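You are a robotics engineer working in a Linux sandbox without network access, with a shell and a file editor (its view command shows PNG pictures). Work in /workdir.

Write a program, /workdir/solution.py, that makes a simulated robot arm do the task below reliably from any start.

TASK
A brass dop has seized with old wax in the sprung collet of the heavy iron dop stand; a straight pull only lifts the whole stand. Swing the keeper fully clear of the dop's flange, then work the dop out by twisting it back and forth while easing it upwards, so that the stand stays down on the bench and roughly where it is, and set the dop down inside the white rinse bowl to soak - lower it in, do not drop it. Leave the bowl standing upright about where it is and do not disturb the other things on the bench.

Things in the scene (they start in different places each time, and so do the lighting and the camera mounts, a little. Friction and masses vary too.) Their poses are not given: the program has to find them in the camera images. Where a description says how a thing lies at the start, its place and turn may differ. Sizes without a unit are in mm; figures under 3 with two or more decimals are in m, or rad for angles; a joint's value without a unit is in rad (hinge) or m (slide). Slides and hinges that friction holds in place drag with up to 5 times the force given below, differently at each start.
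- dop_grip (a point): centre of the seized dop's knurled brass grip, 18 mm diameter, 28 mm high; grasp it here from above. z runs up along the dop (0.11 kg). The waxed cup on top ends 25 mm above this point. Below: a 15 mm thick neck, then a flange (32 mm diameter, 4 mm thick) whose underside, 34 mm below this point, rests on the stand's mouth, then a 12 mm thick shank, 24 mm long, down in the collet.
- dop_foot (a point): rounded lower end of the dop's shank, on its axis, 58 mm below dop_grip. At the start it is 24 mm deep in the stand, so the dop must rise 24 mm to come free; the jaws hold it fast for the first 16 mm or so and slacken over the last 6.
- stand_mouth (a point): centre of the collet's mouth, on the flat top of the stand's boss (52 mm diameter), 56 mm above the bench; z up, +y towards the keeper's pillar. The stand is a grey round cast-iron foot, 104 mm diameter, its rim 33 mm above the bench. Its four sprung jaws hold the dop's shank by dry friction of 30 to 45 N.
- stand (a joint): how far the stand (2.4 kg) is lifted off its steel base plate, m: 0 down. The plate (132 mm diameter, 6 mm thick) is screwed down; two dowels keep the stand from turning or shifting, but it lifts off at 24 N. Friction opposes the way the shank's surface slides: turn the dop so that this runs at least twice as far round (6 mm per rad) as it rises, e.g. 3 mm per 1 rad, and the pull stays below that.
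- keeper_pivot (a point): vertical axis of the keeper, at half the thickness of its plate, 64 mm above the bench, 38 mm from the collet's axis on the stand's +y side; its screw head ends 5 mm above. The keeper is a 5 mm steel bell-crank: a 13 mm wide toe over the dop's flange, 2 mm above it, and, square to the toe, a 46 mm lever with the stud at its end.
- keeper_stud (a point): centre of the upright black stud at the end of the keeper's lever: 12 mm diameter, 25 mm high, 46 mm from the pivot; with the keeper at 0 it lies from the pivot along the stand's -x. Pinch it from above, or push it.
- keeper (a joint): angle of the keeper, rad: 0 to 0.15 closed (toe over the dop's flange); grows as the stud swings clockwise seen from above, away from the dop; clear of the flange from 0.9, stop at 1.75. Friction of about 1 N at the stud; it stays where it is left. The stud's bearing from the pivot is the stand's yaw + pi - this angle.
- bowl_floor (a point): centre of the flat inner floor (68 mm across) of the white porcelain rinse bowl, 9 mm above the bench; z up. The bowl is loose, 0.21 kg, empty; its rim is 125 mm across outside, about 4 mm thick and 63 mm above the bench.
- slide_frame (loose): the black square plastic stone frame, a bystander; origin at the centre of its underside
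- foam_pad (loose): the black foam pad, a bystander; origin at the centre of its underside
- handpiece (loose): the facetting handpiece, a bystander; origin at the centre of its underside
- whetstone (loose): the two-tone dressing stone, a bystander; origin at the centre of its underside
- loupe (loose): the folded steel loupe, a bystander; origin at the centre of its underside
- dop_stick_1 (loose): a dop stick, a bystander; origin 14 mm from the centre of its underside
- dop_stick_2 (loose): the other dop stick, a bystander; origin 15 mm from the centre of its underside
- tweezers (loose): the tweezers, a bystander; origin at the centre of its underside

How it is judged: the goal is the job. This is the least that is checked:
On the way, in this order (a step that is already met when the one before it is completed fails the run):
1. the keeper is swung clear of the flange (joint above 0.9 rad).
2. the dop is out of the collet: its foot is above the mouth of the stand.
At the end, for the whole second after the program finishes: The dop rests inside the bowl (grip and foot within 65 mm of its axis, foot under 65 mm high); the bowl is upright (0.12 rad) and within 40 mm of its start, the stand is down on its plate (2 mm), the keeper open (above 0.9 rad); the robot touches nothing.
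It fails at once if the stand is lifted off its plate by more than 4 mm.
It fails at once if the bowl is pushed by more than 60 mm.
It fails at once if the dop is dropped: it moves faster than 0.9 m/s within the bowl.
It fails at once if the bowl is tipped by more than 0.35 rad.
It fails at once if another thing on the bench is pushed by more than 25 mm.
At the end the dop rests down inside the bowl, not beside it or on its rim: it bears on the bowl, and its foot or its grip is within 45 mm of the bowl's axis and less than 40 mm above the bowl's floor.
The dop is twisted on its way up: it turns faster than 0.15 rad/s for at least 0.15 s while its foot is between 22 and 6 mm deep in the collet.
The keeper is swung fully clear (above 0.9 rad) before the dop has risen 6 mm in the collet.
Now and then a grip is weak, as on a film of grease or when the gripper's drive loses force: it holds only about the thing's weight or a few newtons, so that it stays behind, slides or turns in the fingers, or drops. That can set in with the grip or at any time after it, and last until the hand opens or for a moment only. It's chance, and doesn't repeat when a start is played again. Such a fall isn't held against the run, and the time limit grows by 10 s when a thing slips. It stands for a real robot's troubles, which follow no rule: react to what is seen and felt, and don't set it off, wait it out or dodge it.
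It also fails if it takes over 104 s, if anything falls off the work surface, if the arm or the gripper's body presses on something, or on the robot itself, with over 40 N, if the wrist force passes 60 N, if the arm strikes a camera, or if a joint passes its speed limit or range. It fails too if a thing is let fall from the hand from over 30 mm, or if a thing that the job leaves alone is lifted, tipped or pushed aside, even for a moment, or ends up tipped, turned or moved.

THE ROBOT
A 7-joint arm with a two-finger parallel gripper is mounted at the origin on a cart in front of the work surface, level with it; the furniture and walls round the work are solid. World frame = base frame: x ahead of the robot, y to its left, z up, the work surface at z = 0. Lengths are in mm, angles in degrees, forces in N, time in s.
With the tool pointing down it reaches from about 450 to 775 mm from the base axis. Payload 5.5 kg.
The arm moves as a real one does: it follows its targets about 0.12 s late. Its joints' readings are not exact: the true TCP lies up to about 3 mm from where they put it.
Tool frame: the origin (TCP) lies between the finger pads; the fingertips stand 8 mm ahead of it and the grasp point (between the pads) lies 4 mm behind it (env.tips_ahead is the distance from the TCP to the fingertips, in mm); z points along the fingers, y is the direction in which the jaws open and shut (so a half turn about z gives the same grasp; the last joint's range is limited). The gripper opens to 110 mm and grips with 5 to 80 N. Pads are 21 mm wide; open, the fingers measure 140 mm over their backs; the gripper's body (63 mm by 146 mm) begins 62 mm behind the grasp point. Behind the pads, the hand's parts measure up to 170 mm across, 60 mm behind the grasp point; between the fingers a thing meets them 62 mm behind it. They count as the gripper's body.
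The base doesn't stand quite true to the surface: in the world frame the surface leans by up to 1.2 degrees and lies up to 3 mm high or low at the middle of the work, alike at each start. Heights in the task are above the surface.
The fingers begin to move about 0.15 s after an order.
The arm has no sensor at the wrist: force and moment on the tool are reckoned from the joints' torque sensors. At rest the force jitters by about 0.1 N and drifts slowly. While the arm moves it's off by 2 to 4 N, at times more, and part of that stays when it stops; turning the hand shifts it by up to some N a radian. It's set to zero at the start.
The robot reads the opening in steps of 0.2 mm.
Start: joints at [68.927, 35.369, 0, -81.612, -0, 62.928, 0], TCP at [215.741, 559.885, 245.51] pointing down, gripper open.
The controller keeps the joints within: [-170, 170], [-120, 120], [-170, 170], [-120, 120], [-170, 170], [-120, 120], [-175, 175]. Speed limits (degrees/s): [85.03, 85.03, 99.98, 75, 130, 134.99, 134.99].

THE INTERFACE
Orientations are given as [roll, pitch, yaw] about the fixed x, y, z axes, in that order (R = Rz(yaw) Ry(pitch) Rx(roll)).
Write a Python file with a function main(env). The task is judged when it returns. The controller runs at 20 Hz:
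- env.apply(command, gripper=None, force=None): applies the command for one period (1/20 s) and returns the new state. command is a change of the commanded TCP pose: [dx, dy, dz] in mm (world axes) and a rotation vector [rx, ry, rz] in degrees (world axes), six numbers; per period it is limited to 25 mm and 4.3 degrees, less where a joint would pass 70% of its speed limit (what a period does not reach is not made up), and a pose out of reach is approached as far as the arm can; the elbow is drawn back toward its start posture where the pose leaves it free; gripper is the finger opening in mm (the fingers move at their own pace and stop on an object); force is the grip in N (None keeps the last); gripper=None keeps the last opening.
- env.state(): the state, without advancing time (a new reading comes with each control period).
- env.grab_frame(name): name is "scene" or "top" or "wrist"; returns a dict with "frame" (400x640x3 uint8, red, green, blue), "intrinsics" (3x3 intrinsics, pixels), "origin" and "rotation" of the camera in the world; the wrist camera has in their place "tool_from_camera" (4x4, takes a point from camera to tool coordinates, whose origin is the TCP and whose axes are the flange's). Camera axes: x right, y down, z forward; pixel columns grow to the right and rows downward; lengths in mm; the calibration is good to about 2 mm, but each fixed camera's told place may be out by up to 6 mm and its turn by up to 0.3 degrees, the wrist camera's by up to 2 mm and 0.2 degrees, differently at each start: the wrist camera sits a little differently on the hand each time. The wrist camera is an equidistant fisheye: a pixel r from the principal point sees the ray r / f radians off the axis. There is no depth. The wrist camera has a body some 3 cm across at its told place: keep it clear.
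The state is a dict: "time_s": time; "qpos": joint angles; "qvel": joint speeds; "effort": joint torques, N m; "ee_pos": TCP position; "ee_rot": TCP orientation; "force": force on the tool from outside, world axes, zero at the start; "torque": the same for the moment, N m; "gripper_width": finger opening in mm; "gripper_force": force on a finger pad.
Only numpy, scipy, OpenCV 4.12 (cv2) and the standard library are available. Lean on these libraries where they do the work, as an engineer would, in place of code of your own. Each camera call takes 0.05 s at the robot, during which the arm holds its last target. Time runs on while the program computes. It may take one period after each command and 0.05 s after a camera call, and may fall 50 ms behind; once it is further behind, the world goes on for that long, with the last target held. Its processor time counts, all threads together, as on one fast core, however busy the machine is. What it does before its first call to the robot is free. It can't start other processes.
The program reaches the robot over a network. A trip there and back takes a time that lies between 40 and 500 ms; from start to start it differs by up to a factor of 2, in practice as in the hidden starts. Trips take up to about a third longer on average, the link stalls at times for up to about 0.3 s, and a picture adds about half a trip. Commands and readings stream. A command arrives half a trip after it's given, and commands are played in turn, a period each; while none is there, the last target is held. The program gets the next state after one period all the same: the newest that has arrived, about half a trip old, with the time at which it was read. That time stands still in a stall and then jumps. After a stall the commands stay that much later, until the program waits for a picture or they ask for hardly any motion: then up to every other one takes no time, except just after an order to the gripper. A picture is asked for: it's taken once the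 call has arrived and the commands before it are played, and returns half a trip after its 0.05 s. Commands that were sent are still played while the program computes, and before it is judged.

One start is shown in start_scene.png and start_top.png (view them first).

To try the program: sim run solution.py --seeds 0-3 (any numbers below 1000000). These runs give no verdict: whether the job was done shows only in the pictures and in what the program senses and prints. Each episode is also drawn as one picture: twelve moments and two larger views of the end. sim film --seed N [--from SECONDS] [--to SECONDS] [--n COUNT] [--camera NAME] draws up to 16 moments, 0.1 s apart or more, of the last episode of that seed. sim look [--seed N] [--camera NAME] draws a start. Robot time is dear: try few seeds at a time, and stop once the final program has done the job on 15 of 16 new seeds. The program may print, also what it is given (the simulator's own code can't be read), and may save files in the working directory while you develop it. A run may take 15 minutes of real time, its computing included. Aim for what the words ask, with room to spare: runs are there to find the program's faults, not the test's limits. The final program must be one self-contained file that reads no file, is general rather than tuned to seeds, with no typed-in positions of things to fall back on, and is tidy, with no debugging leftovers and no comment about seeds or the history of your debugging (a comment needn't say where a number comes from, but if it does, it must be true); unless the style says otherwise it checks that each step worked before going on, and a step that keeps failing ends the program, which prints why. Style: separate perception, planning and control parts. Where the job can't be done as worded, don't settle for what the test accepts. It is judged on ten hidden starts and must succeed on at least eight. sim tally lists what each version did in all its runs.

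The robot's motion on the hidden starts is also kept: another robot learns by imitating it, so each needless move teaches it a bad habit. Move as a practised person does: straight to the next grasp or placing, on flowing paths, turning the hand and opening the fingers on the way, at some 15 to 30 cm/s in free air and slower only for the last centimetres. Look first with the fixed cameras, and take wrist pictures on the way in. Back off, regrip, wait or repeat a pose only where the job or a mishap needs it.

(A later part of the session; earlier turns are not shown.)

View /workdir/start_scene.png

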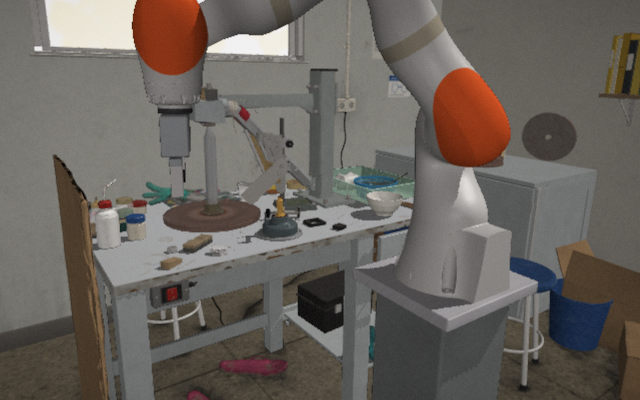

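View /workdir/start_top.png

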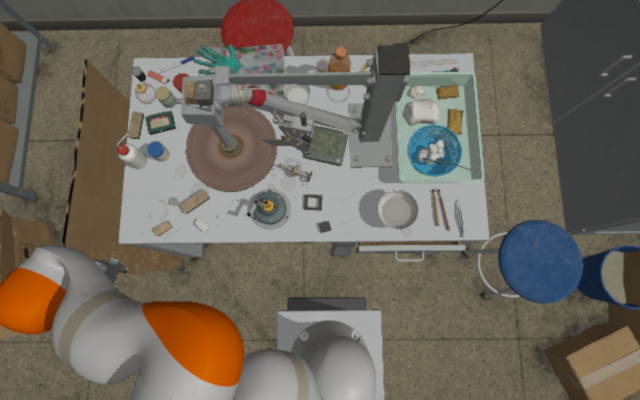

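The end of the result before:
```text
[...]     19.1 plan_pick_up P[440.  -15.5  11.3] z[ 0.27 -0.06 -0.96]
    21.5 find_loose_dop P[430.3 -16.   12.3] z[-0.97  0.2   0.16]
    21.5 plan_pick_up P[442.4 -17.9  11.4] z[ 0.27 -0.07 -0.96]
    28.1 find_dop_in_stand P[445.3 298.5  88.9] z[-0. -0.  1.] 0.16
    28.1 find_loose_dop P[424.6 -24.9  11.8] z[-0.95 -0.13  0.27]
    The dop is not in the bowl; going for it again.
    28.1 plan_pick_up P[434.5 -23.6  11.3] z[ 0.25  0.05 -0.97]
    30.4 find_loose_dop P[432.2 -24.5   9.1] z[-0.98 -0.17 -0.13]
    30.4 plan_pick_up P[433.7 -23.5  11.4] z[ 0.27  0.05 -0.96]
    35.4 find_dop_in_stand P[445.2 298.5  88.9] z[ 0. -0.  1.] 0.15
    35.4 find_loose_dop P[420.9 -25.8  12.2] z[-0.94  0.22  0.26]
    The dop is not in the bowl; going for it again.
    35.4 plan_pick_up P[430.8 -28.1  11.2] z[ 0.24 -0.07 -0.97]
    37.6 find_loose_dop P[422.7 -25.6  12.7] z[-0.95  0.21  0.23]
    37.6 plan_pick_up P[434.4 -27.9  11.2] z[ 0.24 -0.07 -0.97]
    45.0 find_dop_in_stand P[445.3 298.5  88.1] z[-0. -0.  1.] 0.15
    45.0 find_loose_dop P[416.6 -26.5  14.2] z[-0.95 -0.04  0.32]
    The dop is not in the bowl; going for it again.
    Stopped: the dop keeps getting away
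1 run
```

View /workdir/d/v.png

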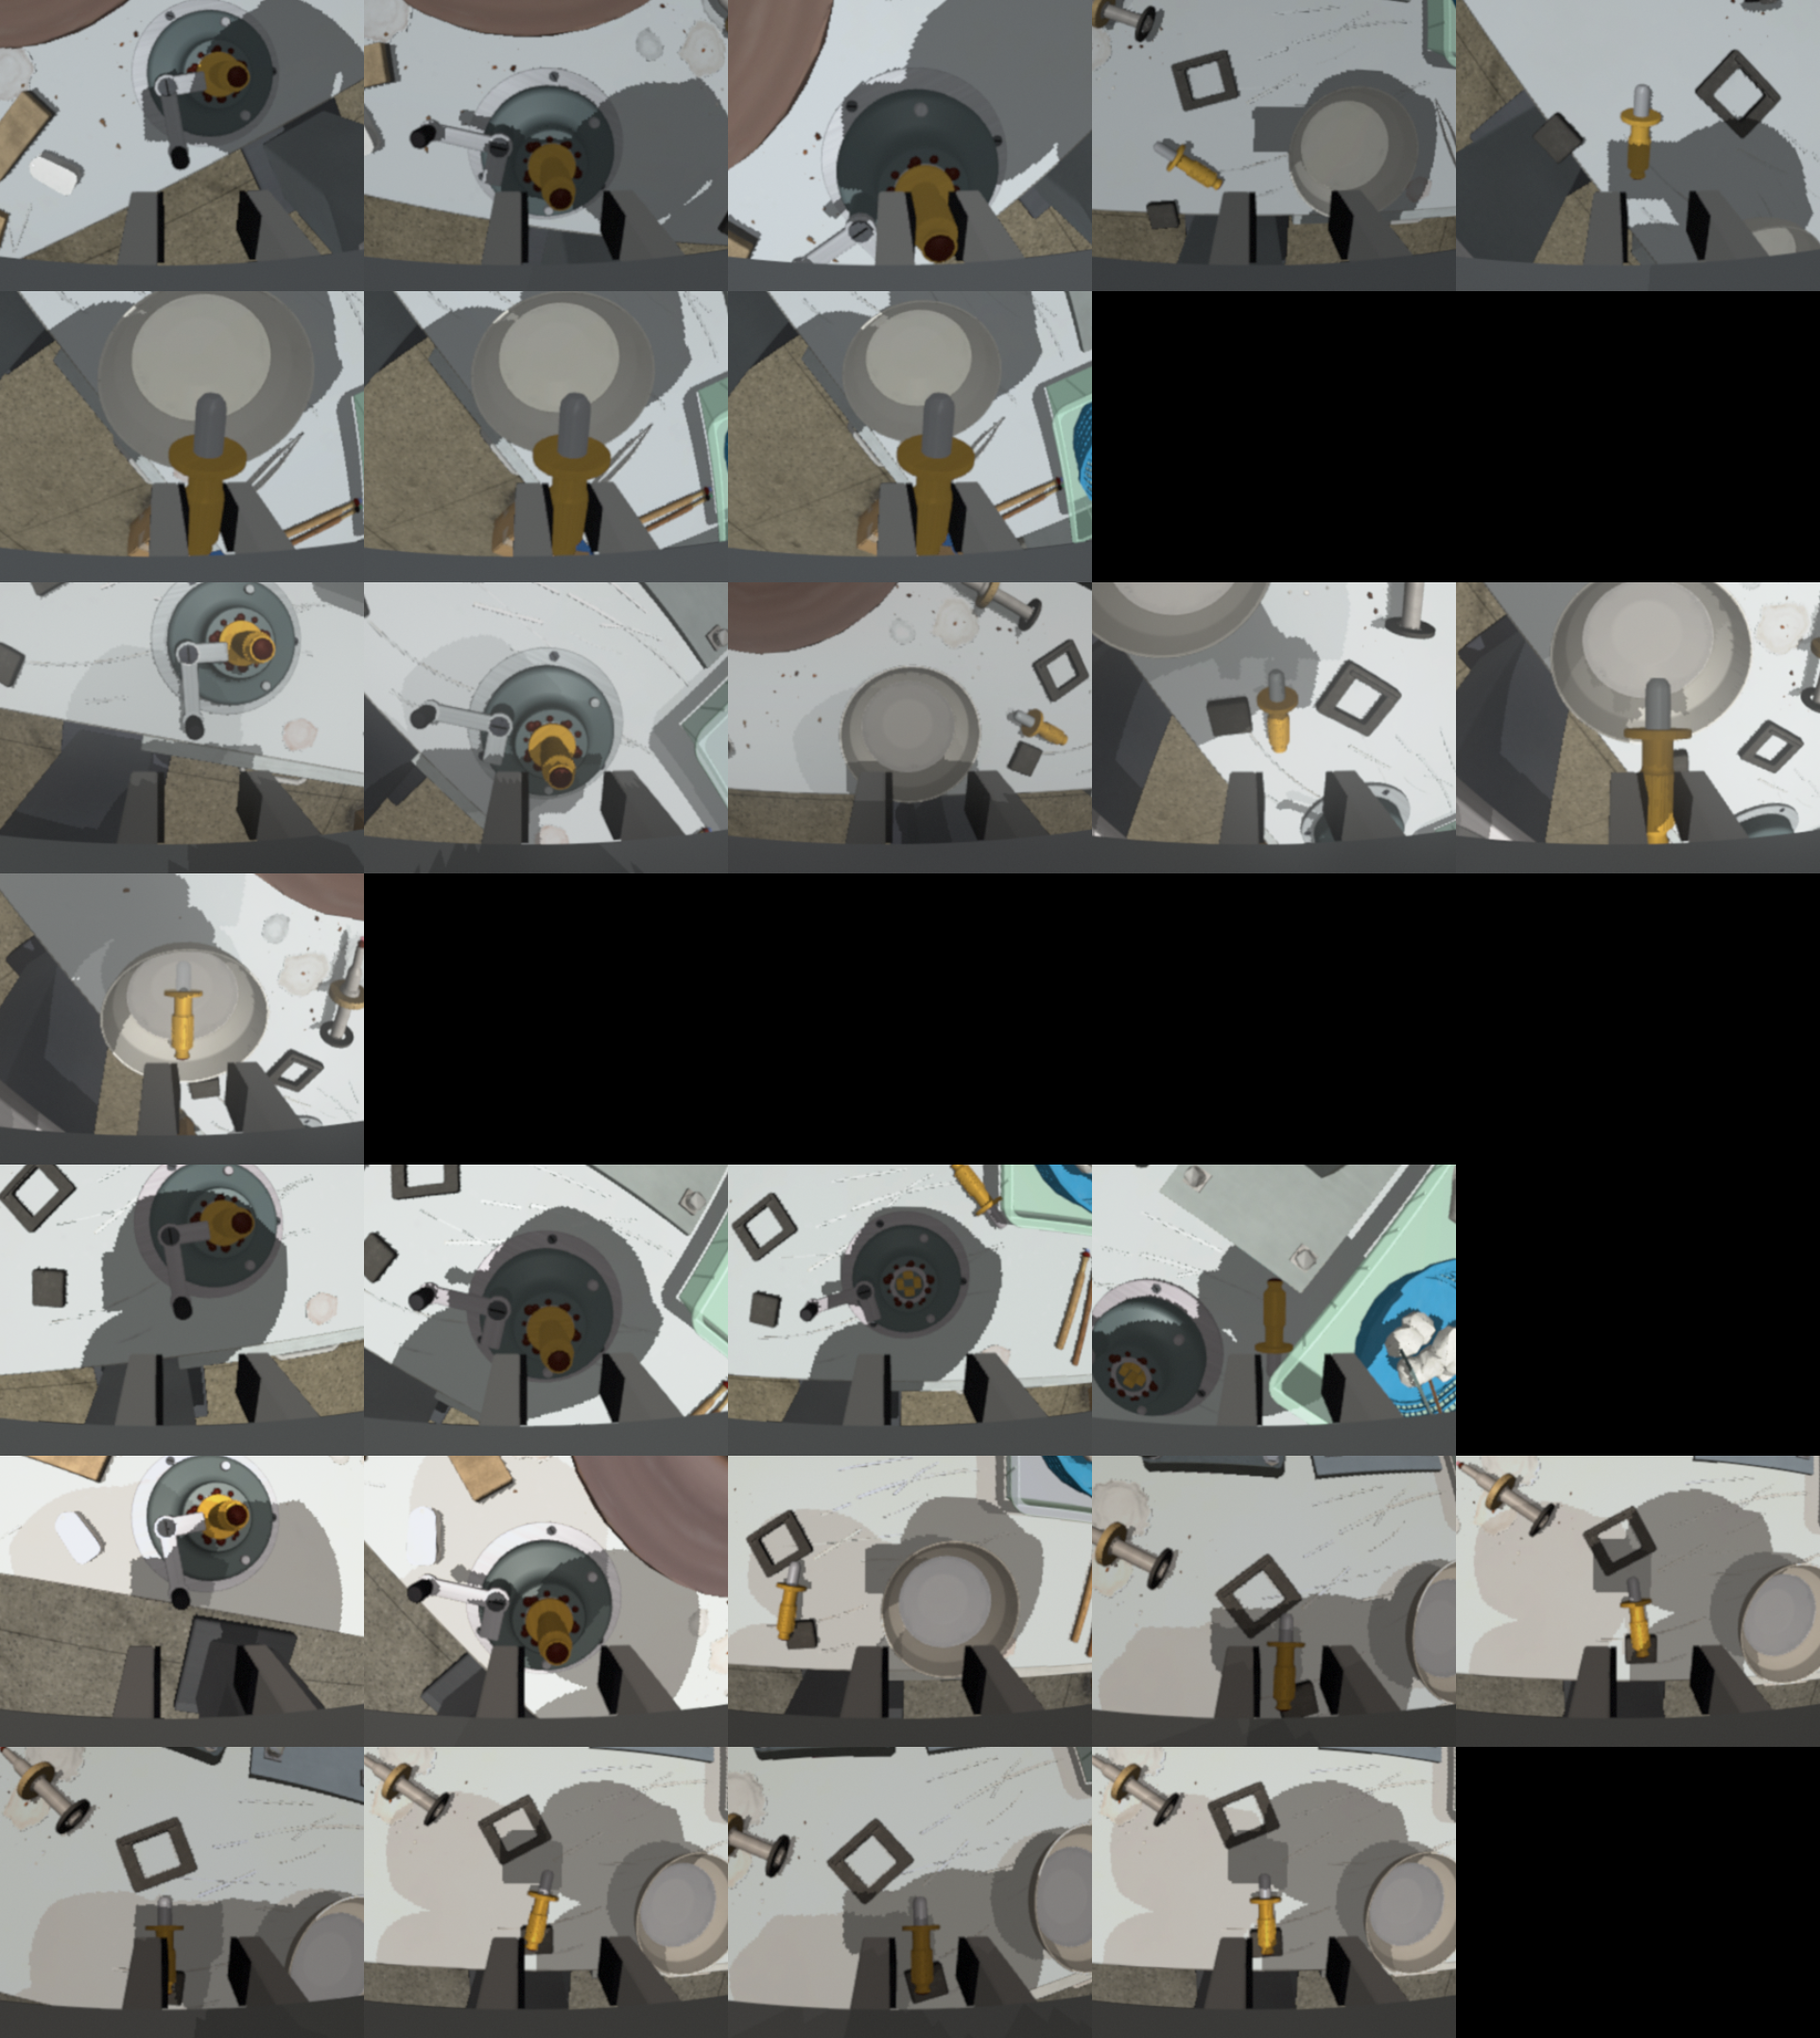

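```bash
cd /workdir; cat > t9.py <<'E'
exec(open('p1.py').read())
import pickle,glob,time
np.set_printoptions(precision=2,suppress=True,linewidth=200)
def mk(f,e=(0,0,0)):
    st=f.get('st2',f['st']); return View(f,Pose(st['ee_pos'],from_rpy(st['ee_rot'])),st['gripper_width'],e)
ims=[]
for n,I,g in [('a0',(4,6,7,8),(447,-140,-4.1)),('a9',(3,4,5,6),(445,172,-1.6)),('a8',(3,),(447,-172,-3.6)),('r8',(3,4),(447,-172,-3.6))]:
    P=pickle.load(open(f'd/{n}.pkl','rb'))['pics']; e=measure_mount_error(mk(P[1]))
    for i in I:
        v=mk(P[i],e); p,m=fit_bowl(v,np.array(g,float)); print(n,i,p,round(m,2))
        c=v.project(p+UP*40).astype(int); o=np.maximum(c-110,0)
        im=cv2.resize(cv2.normalize(P[i]['frame'][o[1]:o[1]+220,o[0]:o[0]+220,::-1],None,0,300,32),(484,484),interpolation=cv2.INTER_CUBIC)
        for r,z in BOWL_RINGS:
            for u in (v.project(p+cylinder(r,z,z))-o+.5)*2.2-.5: cv2.circle(im,tuple(int(a) for a in u.round()),1,(0,0,255),-1)
        ims.append(im)
ims+=[ims[0]*0]*(-len(ims)%4); cv2.imwrite('d/m.png',np.vstack([np.hstack(ims[i:i+4]) for i in range(0,len(ims),4)]))
for n in 'a0','a9','a8':
    L=pickle.load(open(f'd/{n}.pkl','rb'))['log']
    for i,l in enumerate(L):
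        if l[1]==0 and l[3]['ee_pos'][2]<50: print(n,round(l[3]['time_s'],1),[(round(m[3]['ee_pos'][2],1),round(m[3]['force'][2],1),round(m[3]['gripper_width'],1)) for m in L[i-15:i+12:3]].__repr__().replace('np.float64',''))
E
python3 t9.py
```

View /workdir/d/m.png

```text
a0 4 [ 449.54 -142.23   -3.91] 0.61
a0 6 [ 449.05 -146.03   -3.94] 0.14
a0 7 [ 449.52 -145.21   -3.92] 0.19
a0 8 [ 450.54 -142.21   -3.98] 0.41
a9 3 [449.42 175.68  -1.87] 0.83
a9 4 [449.94 175.78  -2.01] 0.92
a9 5 [449.34 175.45  -2.03] 0.85
a9 6 [448.09 174.07  -1.88] 0.61
a8 3 [ 448.83 -177.43   -3.05] 0.93
r8 3 [ 449.53 -177.     -3.43] 0.93
r8 4 [ 446.84 -185.49   -2.99] 0.95
a0 26.1 [((16.9), (-0.8), 30.0), ((16.0), (-0.2), 30.0), ((15.1), (0.0), 30.0), ((14.2), (0.8), 30.0), ((13.4), (1.0), 30.0), ((12.6), (1.3), 30.0), ((12.4), (0.8), 30.0), ((12.3), (0.7), 16.9), ((12.3), (0.7), 16.9)]
a9 27.4 [((23.6), (-0.7), 30.0), ((22.7), (-0.5), 30.0), ((21.9), (-0.6), 30.0), ((21.1), (0.5), 30.0), ((20.2), (3.3), 30.0), ((19.5), (10.8), 30.0), ((19.6), (1.0), 30.0), ((21.2), (-0.9), 23.2), ((21.4), (-0.3), 15.0)]
a8 24.6 [((22.4), (-1.0), 30.0), ((21.6), (-0.9), 30.0), ((20.7), (-0.9), 30.0), ((19.9), (-1.2), 30.0), ((19.0), (1.1), 30.0), ((18.4), (23.3), 30.0), ((18.3), (19.1), 30.0), ((18.4), (8.7), 13.3), ((18.3), (8.0), 1.5)]
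a8 32.0 [((65.3), (-0.9), 30.0), ((49.8), (-1.8), 30.0), ((41.6), (-1.4), 30.0), ((35.1), (-1.3), 30.0), ((29.1), (-0.7), 30.0), ((26.0), (1.0), 30.0), ((25.6), (-2.0), 30.0), ((26.1), (-1.0), 13.3), ((26.1), (-1.5), 0.5)]
a8 41.6 [((17.7), (-1.3), 30.0), ((16.8), (-1.0), 30.0), ((16.0), (-0.8), 30.0), ((15.1), (-1.7), 30.0), ((14.3), (2.3), 30.0), ((13.6), (11.6), 30.0), ((13.3), (12.2), 30.0), ((13.6), (0.1), 13.3), ((13.4), (-1.1), 0.5)]
```

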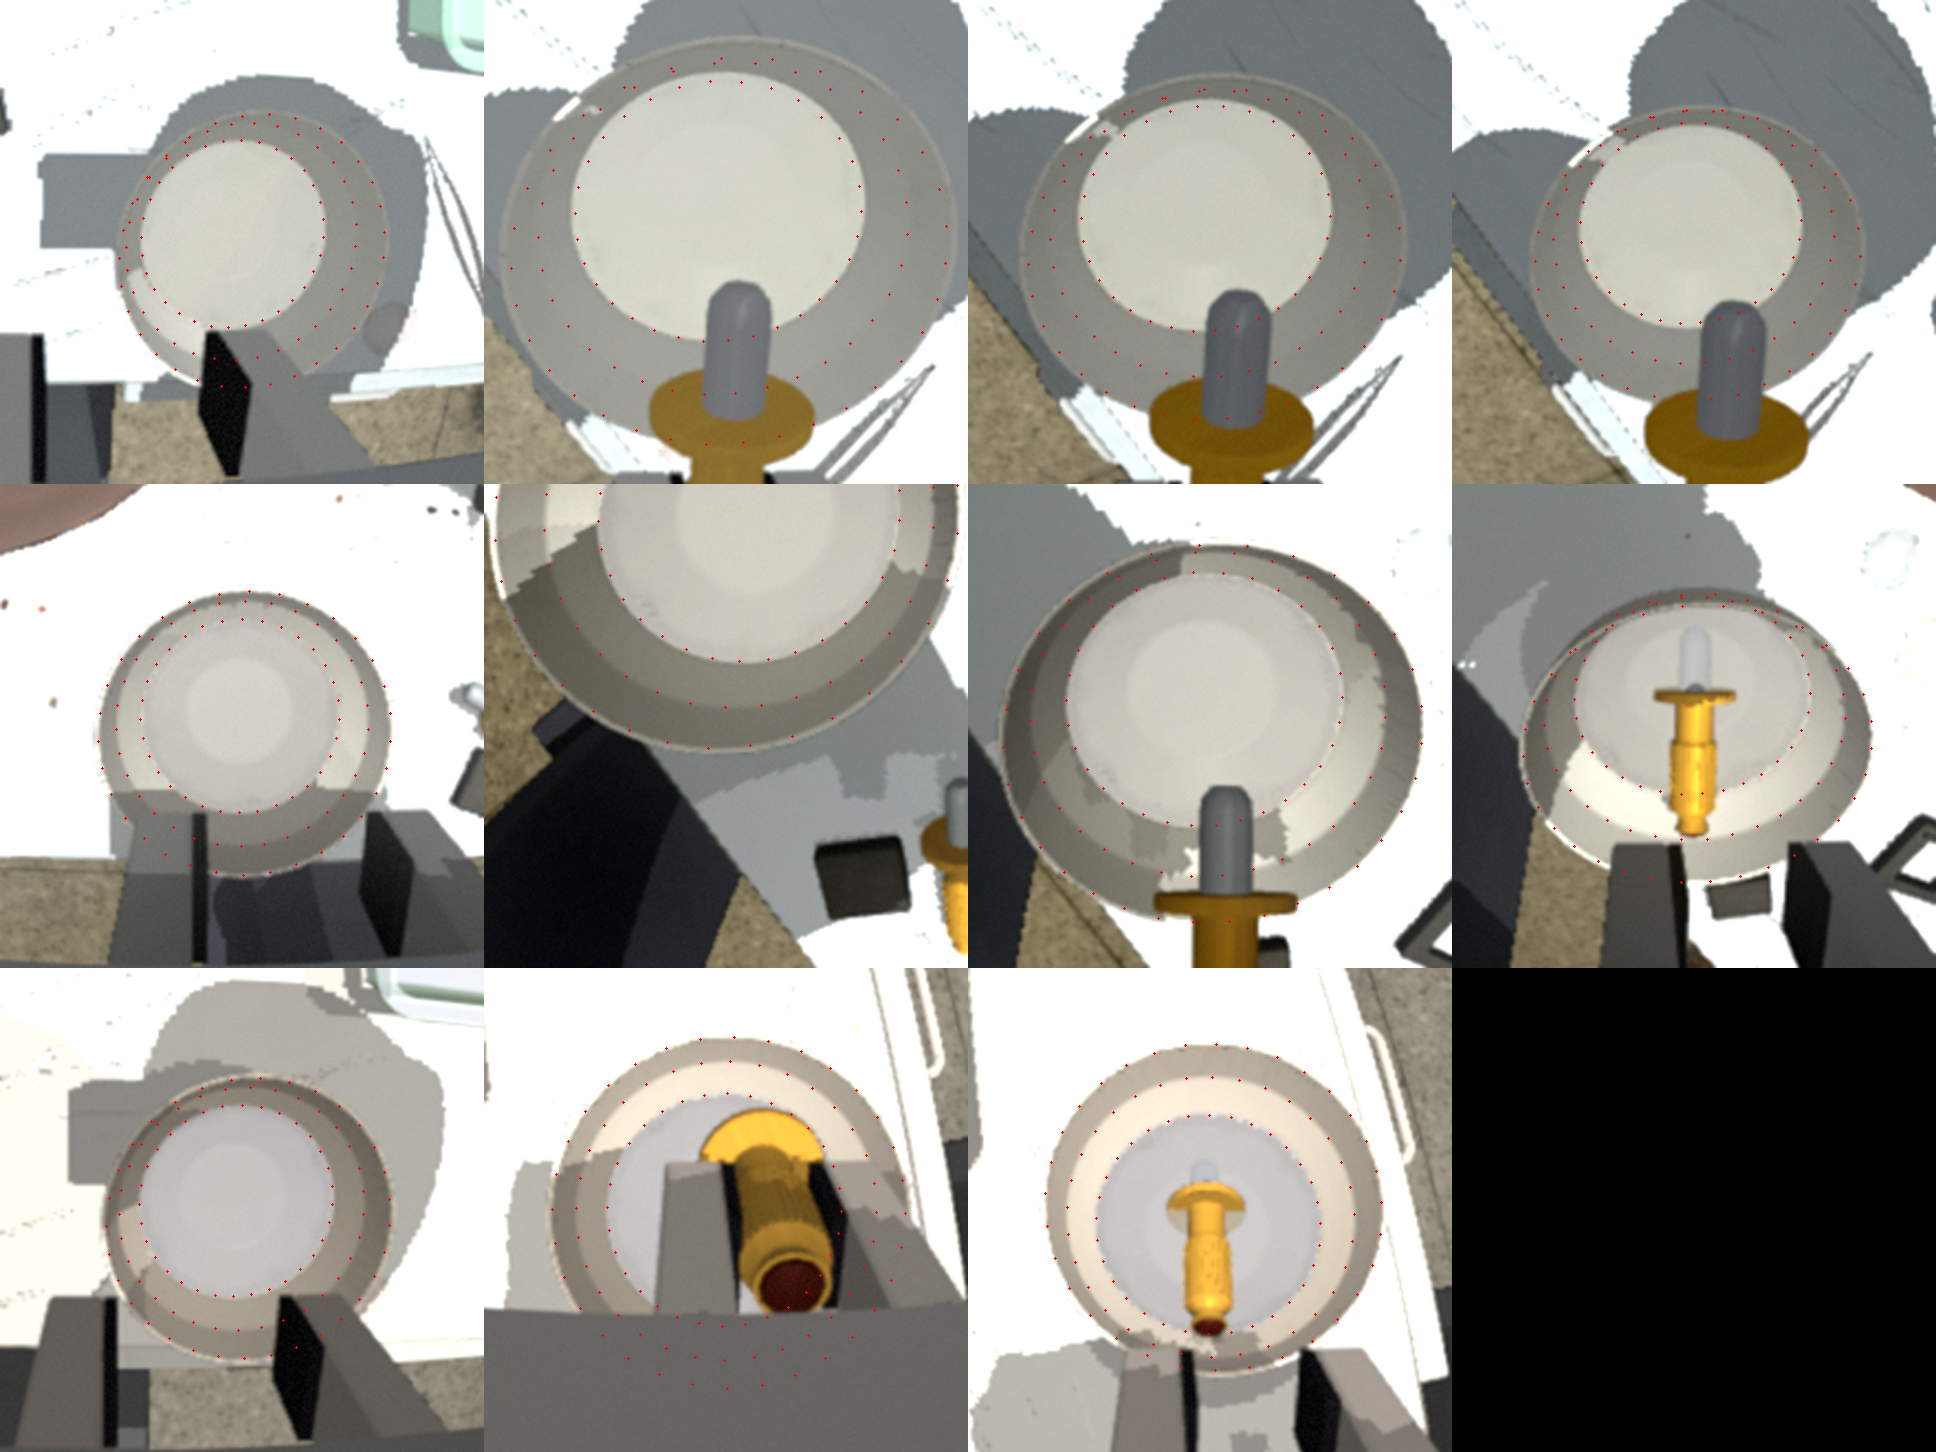

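```bash
cd /workdir; python3 - <<'E'
exec(open('p1.py').read())
import pickle
np.set_printoptions(precision=2,suppress=True,linewidth=200)
L=pickle.load(open('d/a0.pkl','rb')); P=L['pics']
def mk(f,e=(0,0,0)):
    st=f['st']; return View(f,Pose(st['ee_pos'],from_rpy(st['ee_rot'])),st['gripper_width'],e)
e=measure_mount_error(mk(P[1]))
for i in 4,6,7,8:
    f=P[i]; s=f['st']; print(i,s['time_s'],s['ee_pos'],s['ee_rot'],s['qpos'],s['qvel'],[ (l[3]['time_s'],l[3]['ee_pos']) for l in L['log'][f['i']-2:f['i']+1]])
    v=mk(f,e); rings=[Part([cylinder(r,z-.1,z,sides=64)],lambda x:Pose(x,np.eye(3)),'any') for r,z in BOWL_RINGS]
    for z in -4,4,10:
        p,m=fit_bowl(v,np.array([449,-142.,z])); print('   ',p,round(m,2),fit_outlines([(v,v.hand_mask(),rings)],p,[5,5,8],(6,3,2)))
E
```

```text
4 20.4667 [460.01 -66.24 197.69] [-180.      0.    179.98] [  -8.84   23.92    0.8  -108.68   -0.45   47.4    -7.79] [ 0.01  0.02  0.01  0.06  0.12  0.12 -0.4 ] [(20.1917, array([460.48, -66.38, 196.65])), (20.2417, array([460.26, -66.35, 197.21])), (20.5917, array([460.  , -66.24, 197.69]))]
    [ 449.52 -142.2    -3.81] 0.61 (array([ 450.  , -141.52,   -0.04]), [np.float64(0.918918918918919), np.float64(0.2920353982300885), np.float64(0.7454545454545455)])
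    [ 452.39 -140.3     3.95] 0.57 (array([ 450.27, -141.34,    0.87]), [np.float64(0.8928571428571429), np.float64(0.35398230088495575), np.float64(0.7981651376146789)])
    [ 452.84 -136.74    9.95] 0.46 (array([ 452.52, -138.13,    7.53]), [np.float64(0.4017094017094017), np.float64(0.125), np.float64(0.8)])
6 28.7 [ 430.48 -159.53  126.29] [ 180.    -23.99 -120.  ] [  -0.14   36.86   -9.21 -106.51  -22.45   48.57  -51.31] [ 0.28  0.01 -0.39 -0.05  0.05  0.   -0.21] [(28.2167, array([ 433.08, -110.95,  122.85])), (28.2667, array([ 432.78, -123.83,  123.71])), (28.75, array([ 430.48, -159.56,  126.28]))]
    [ 450.99 -143.96   -3.85] 0.21 (array([ 450.41, -141.04,    2.5 ]), [np.float64(0.676923076923077), np.float64(0.038461538461538464), np.float64(0.715)])
    [ 450.99 -139.45    3.86] 0.45 (array([ 450.99, -139.48,    3.8 ]), [np.float64(0.4153846153846154), np.float64(0.11464968152866242), np.float64(0.8564356435643564)])
    [ 454.   -137.47    9.99] 0.28 (array([ 451.84, -139.19,    5.58]), [np.float64(0.2846153846153846), np.float64(0.189873417721519), np.float64(0.49261083743842365)])
7 29.725 [ 437.61 -147.28  158.25] [ 180.  -24. -120.] [   1.37   33.83   -9.25 -105.13  -21.19   53.14  -52.22] [ 0.23 -0.   -0.26  0.01  0.19  0.03 -0.14] [(29.45, array([ 437.19, -148.19,  155.92])), (29.5, array([ 437.47, -147.69,  157.19])), (29.775, array([ 437.6 , -147.28,  158.26]))]
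    [ 450.55 -141.98   -3.85] 0.36 (array([ 450.29, -140.4 ,    2.65]), [np.float64(0.6923076923076923), np.float64(0.09285714285714286), np.float64(0.7612903225806451)])
    [ 450.85 -139.47    3.95] 0.45 (array([ 450.3 , -140.24,    2.85]), [np.float64(0.6307692307692307), np.float64(0.12142857142857143), np.float64(0.7548387096774194)])
    [ 451.34 -137.54    9.87] 0.23 (array([ 450.97, -139.06,    4.3 ]), [np.float64(0.43846153846153846), np.float64(0.18439716312056736), np.float64(0.6838709677419355)])
8 30.9083 [ 444.73 -134.96  190.23] [-180.  -24. -120.] [   2.76   31.13   -9.16 -103.34  -20.21   57.84  -52.89] [ 0.19  0.03 -0.16  0.03  0.16  0.07 -0.06] [(30.475, array([ 442.72, -138.39,  181.32])), (30.525, array([ 443.11, -137.61,  183.36])), (30.9583, array([ 444.73, -134.95,  190.24]))]
    [ 450.46 -142.22   -3.88] 0.41 (array([ 450.31, -140.33,    2.59]), [np.float64(0.8692307692307693), np.float64(0.15384615384615385), np.float64(0.7943262411347518)])
    [ 450.83 -139.18    4.09] 0.45 (array([ 450.32, -140.17,    2.86]), [np.float64(0.8), np.float64(0.18461538461538463), np.float64(0.7446808510638298)])
    [ 450.7  -135.69    9.86] 0.37 (array([ 450.31, -139.96,    3.13]), [np.float64(0.6461538461538462), np.float64(0.2), np.float64(0.75177304964539)])
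```

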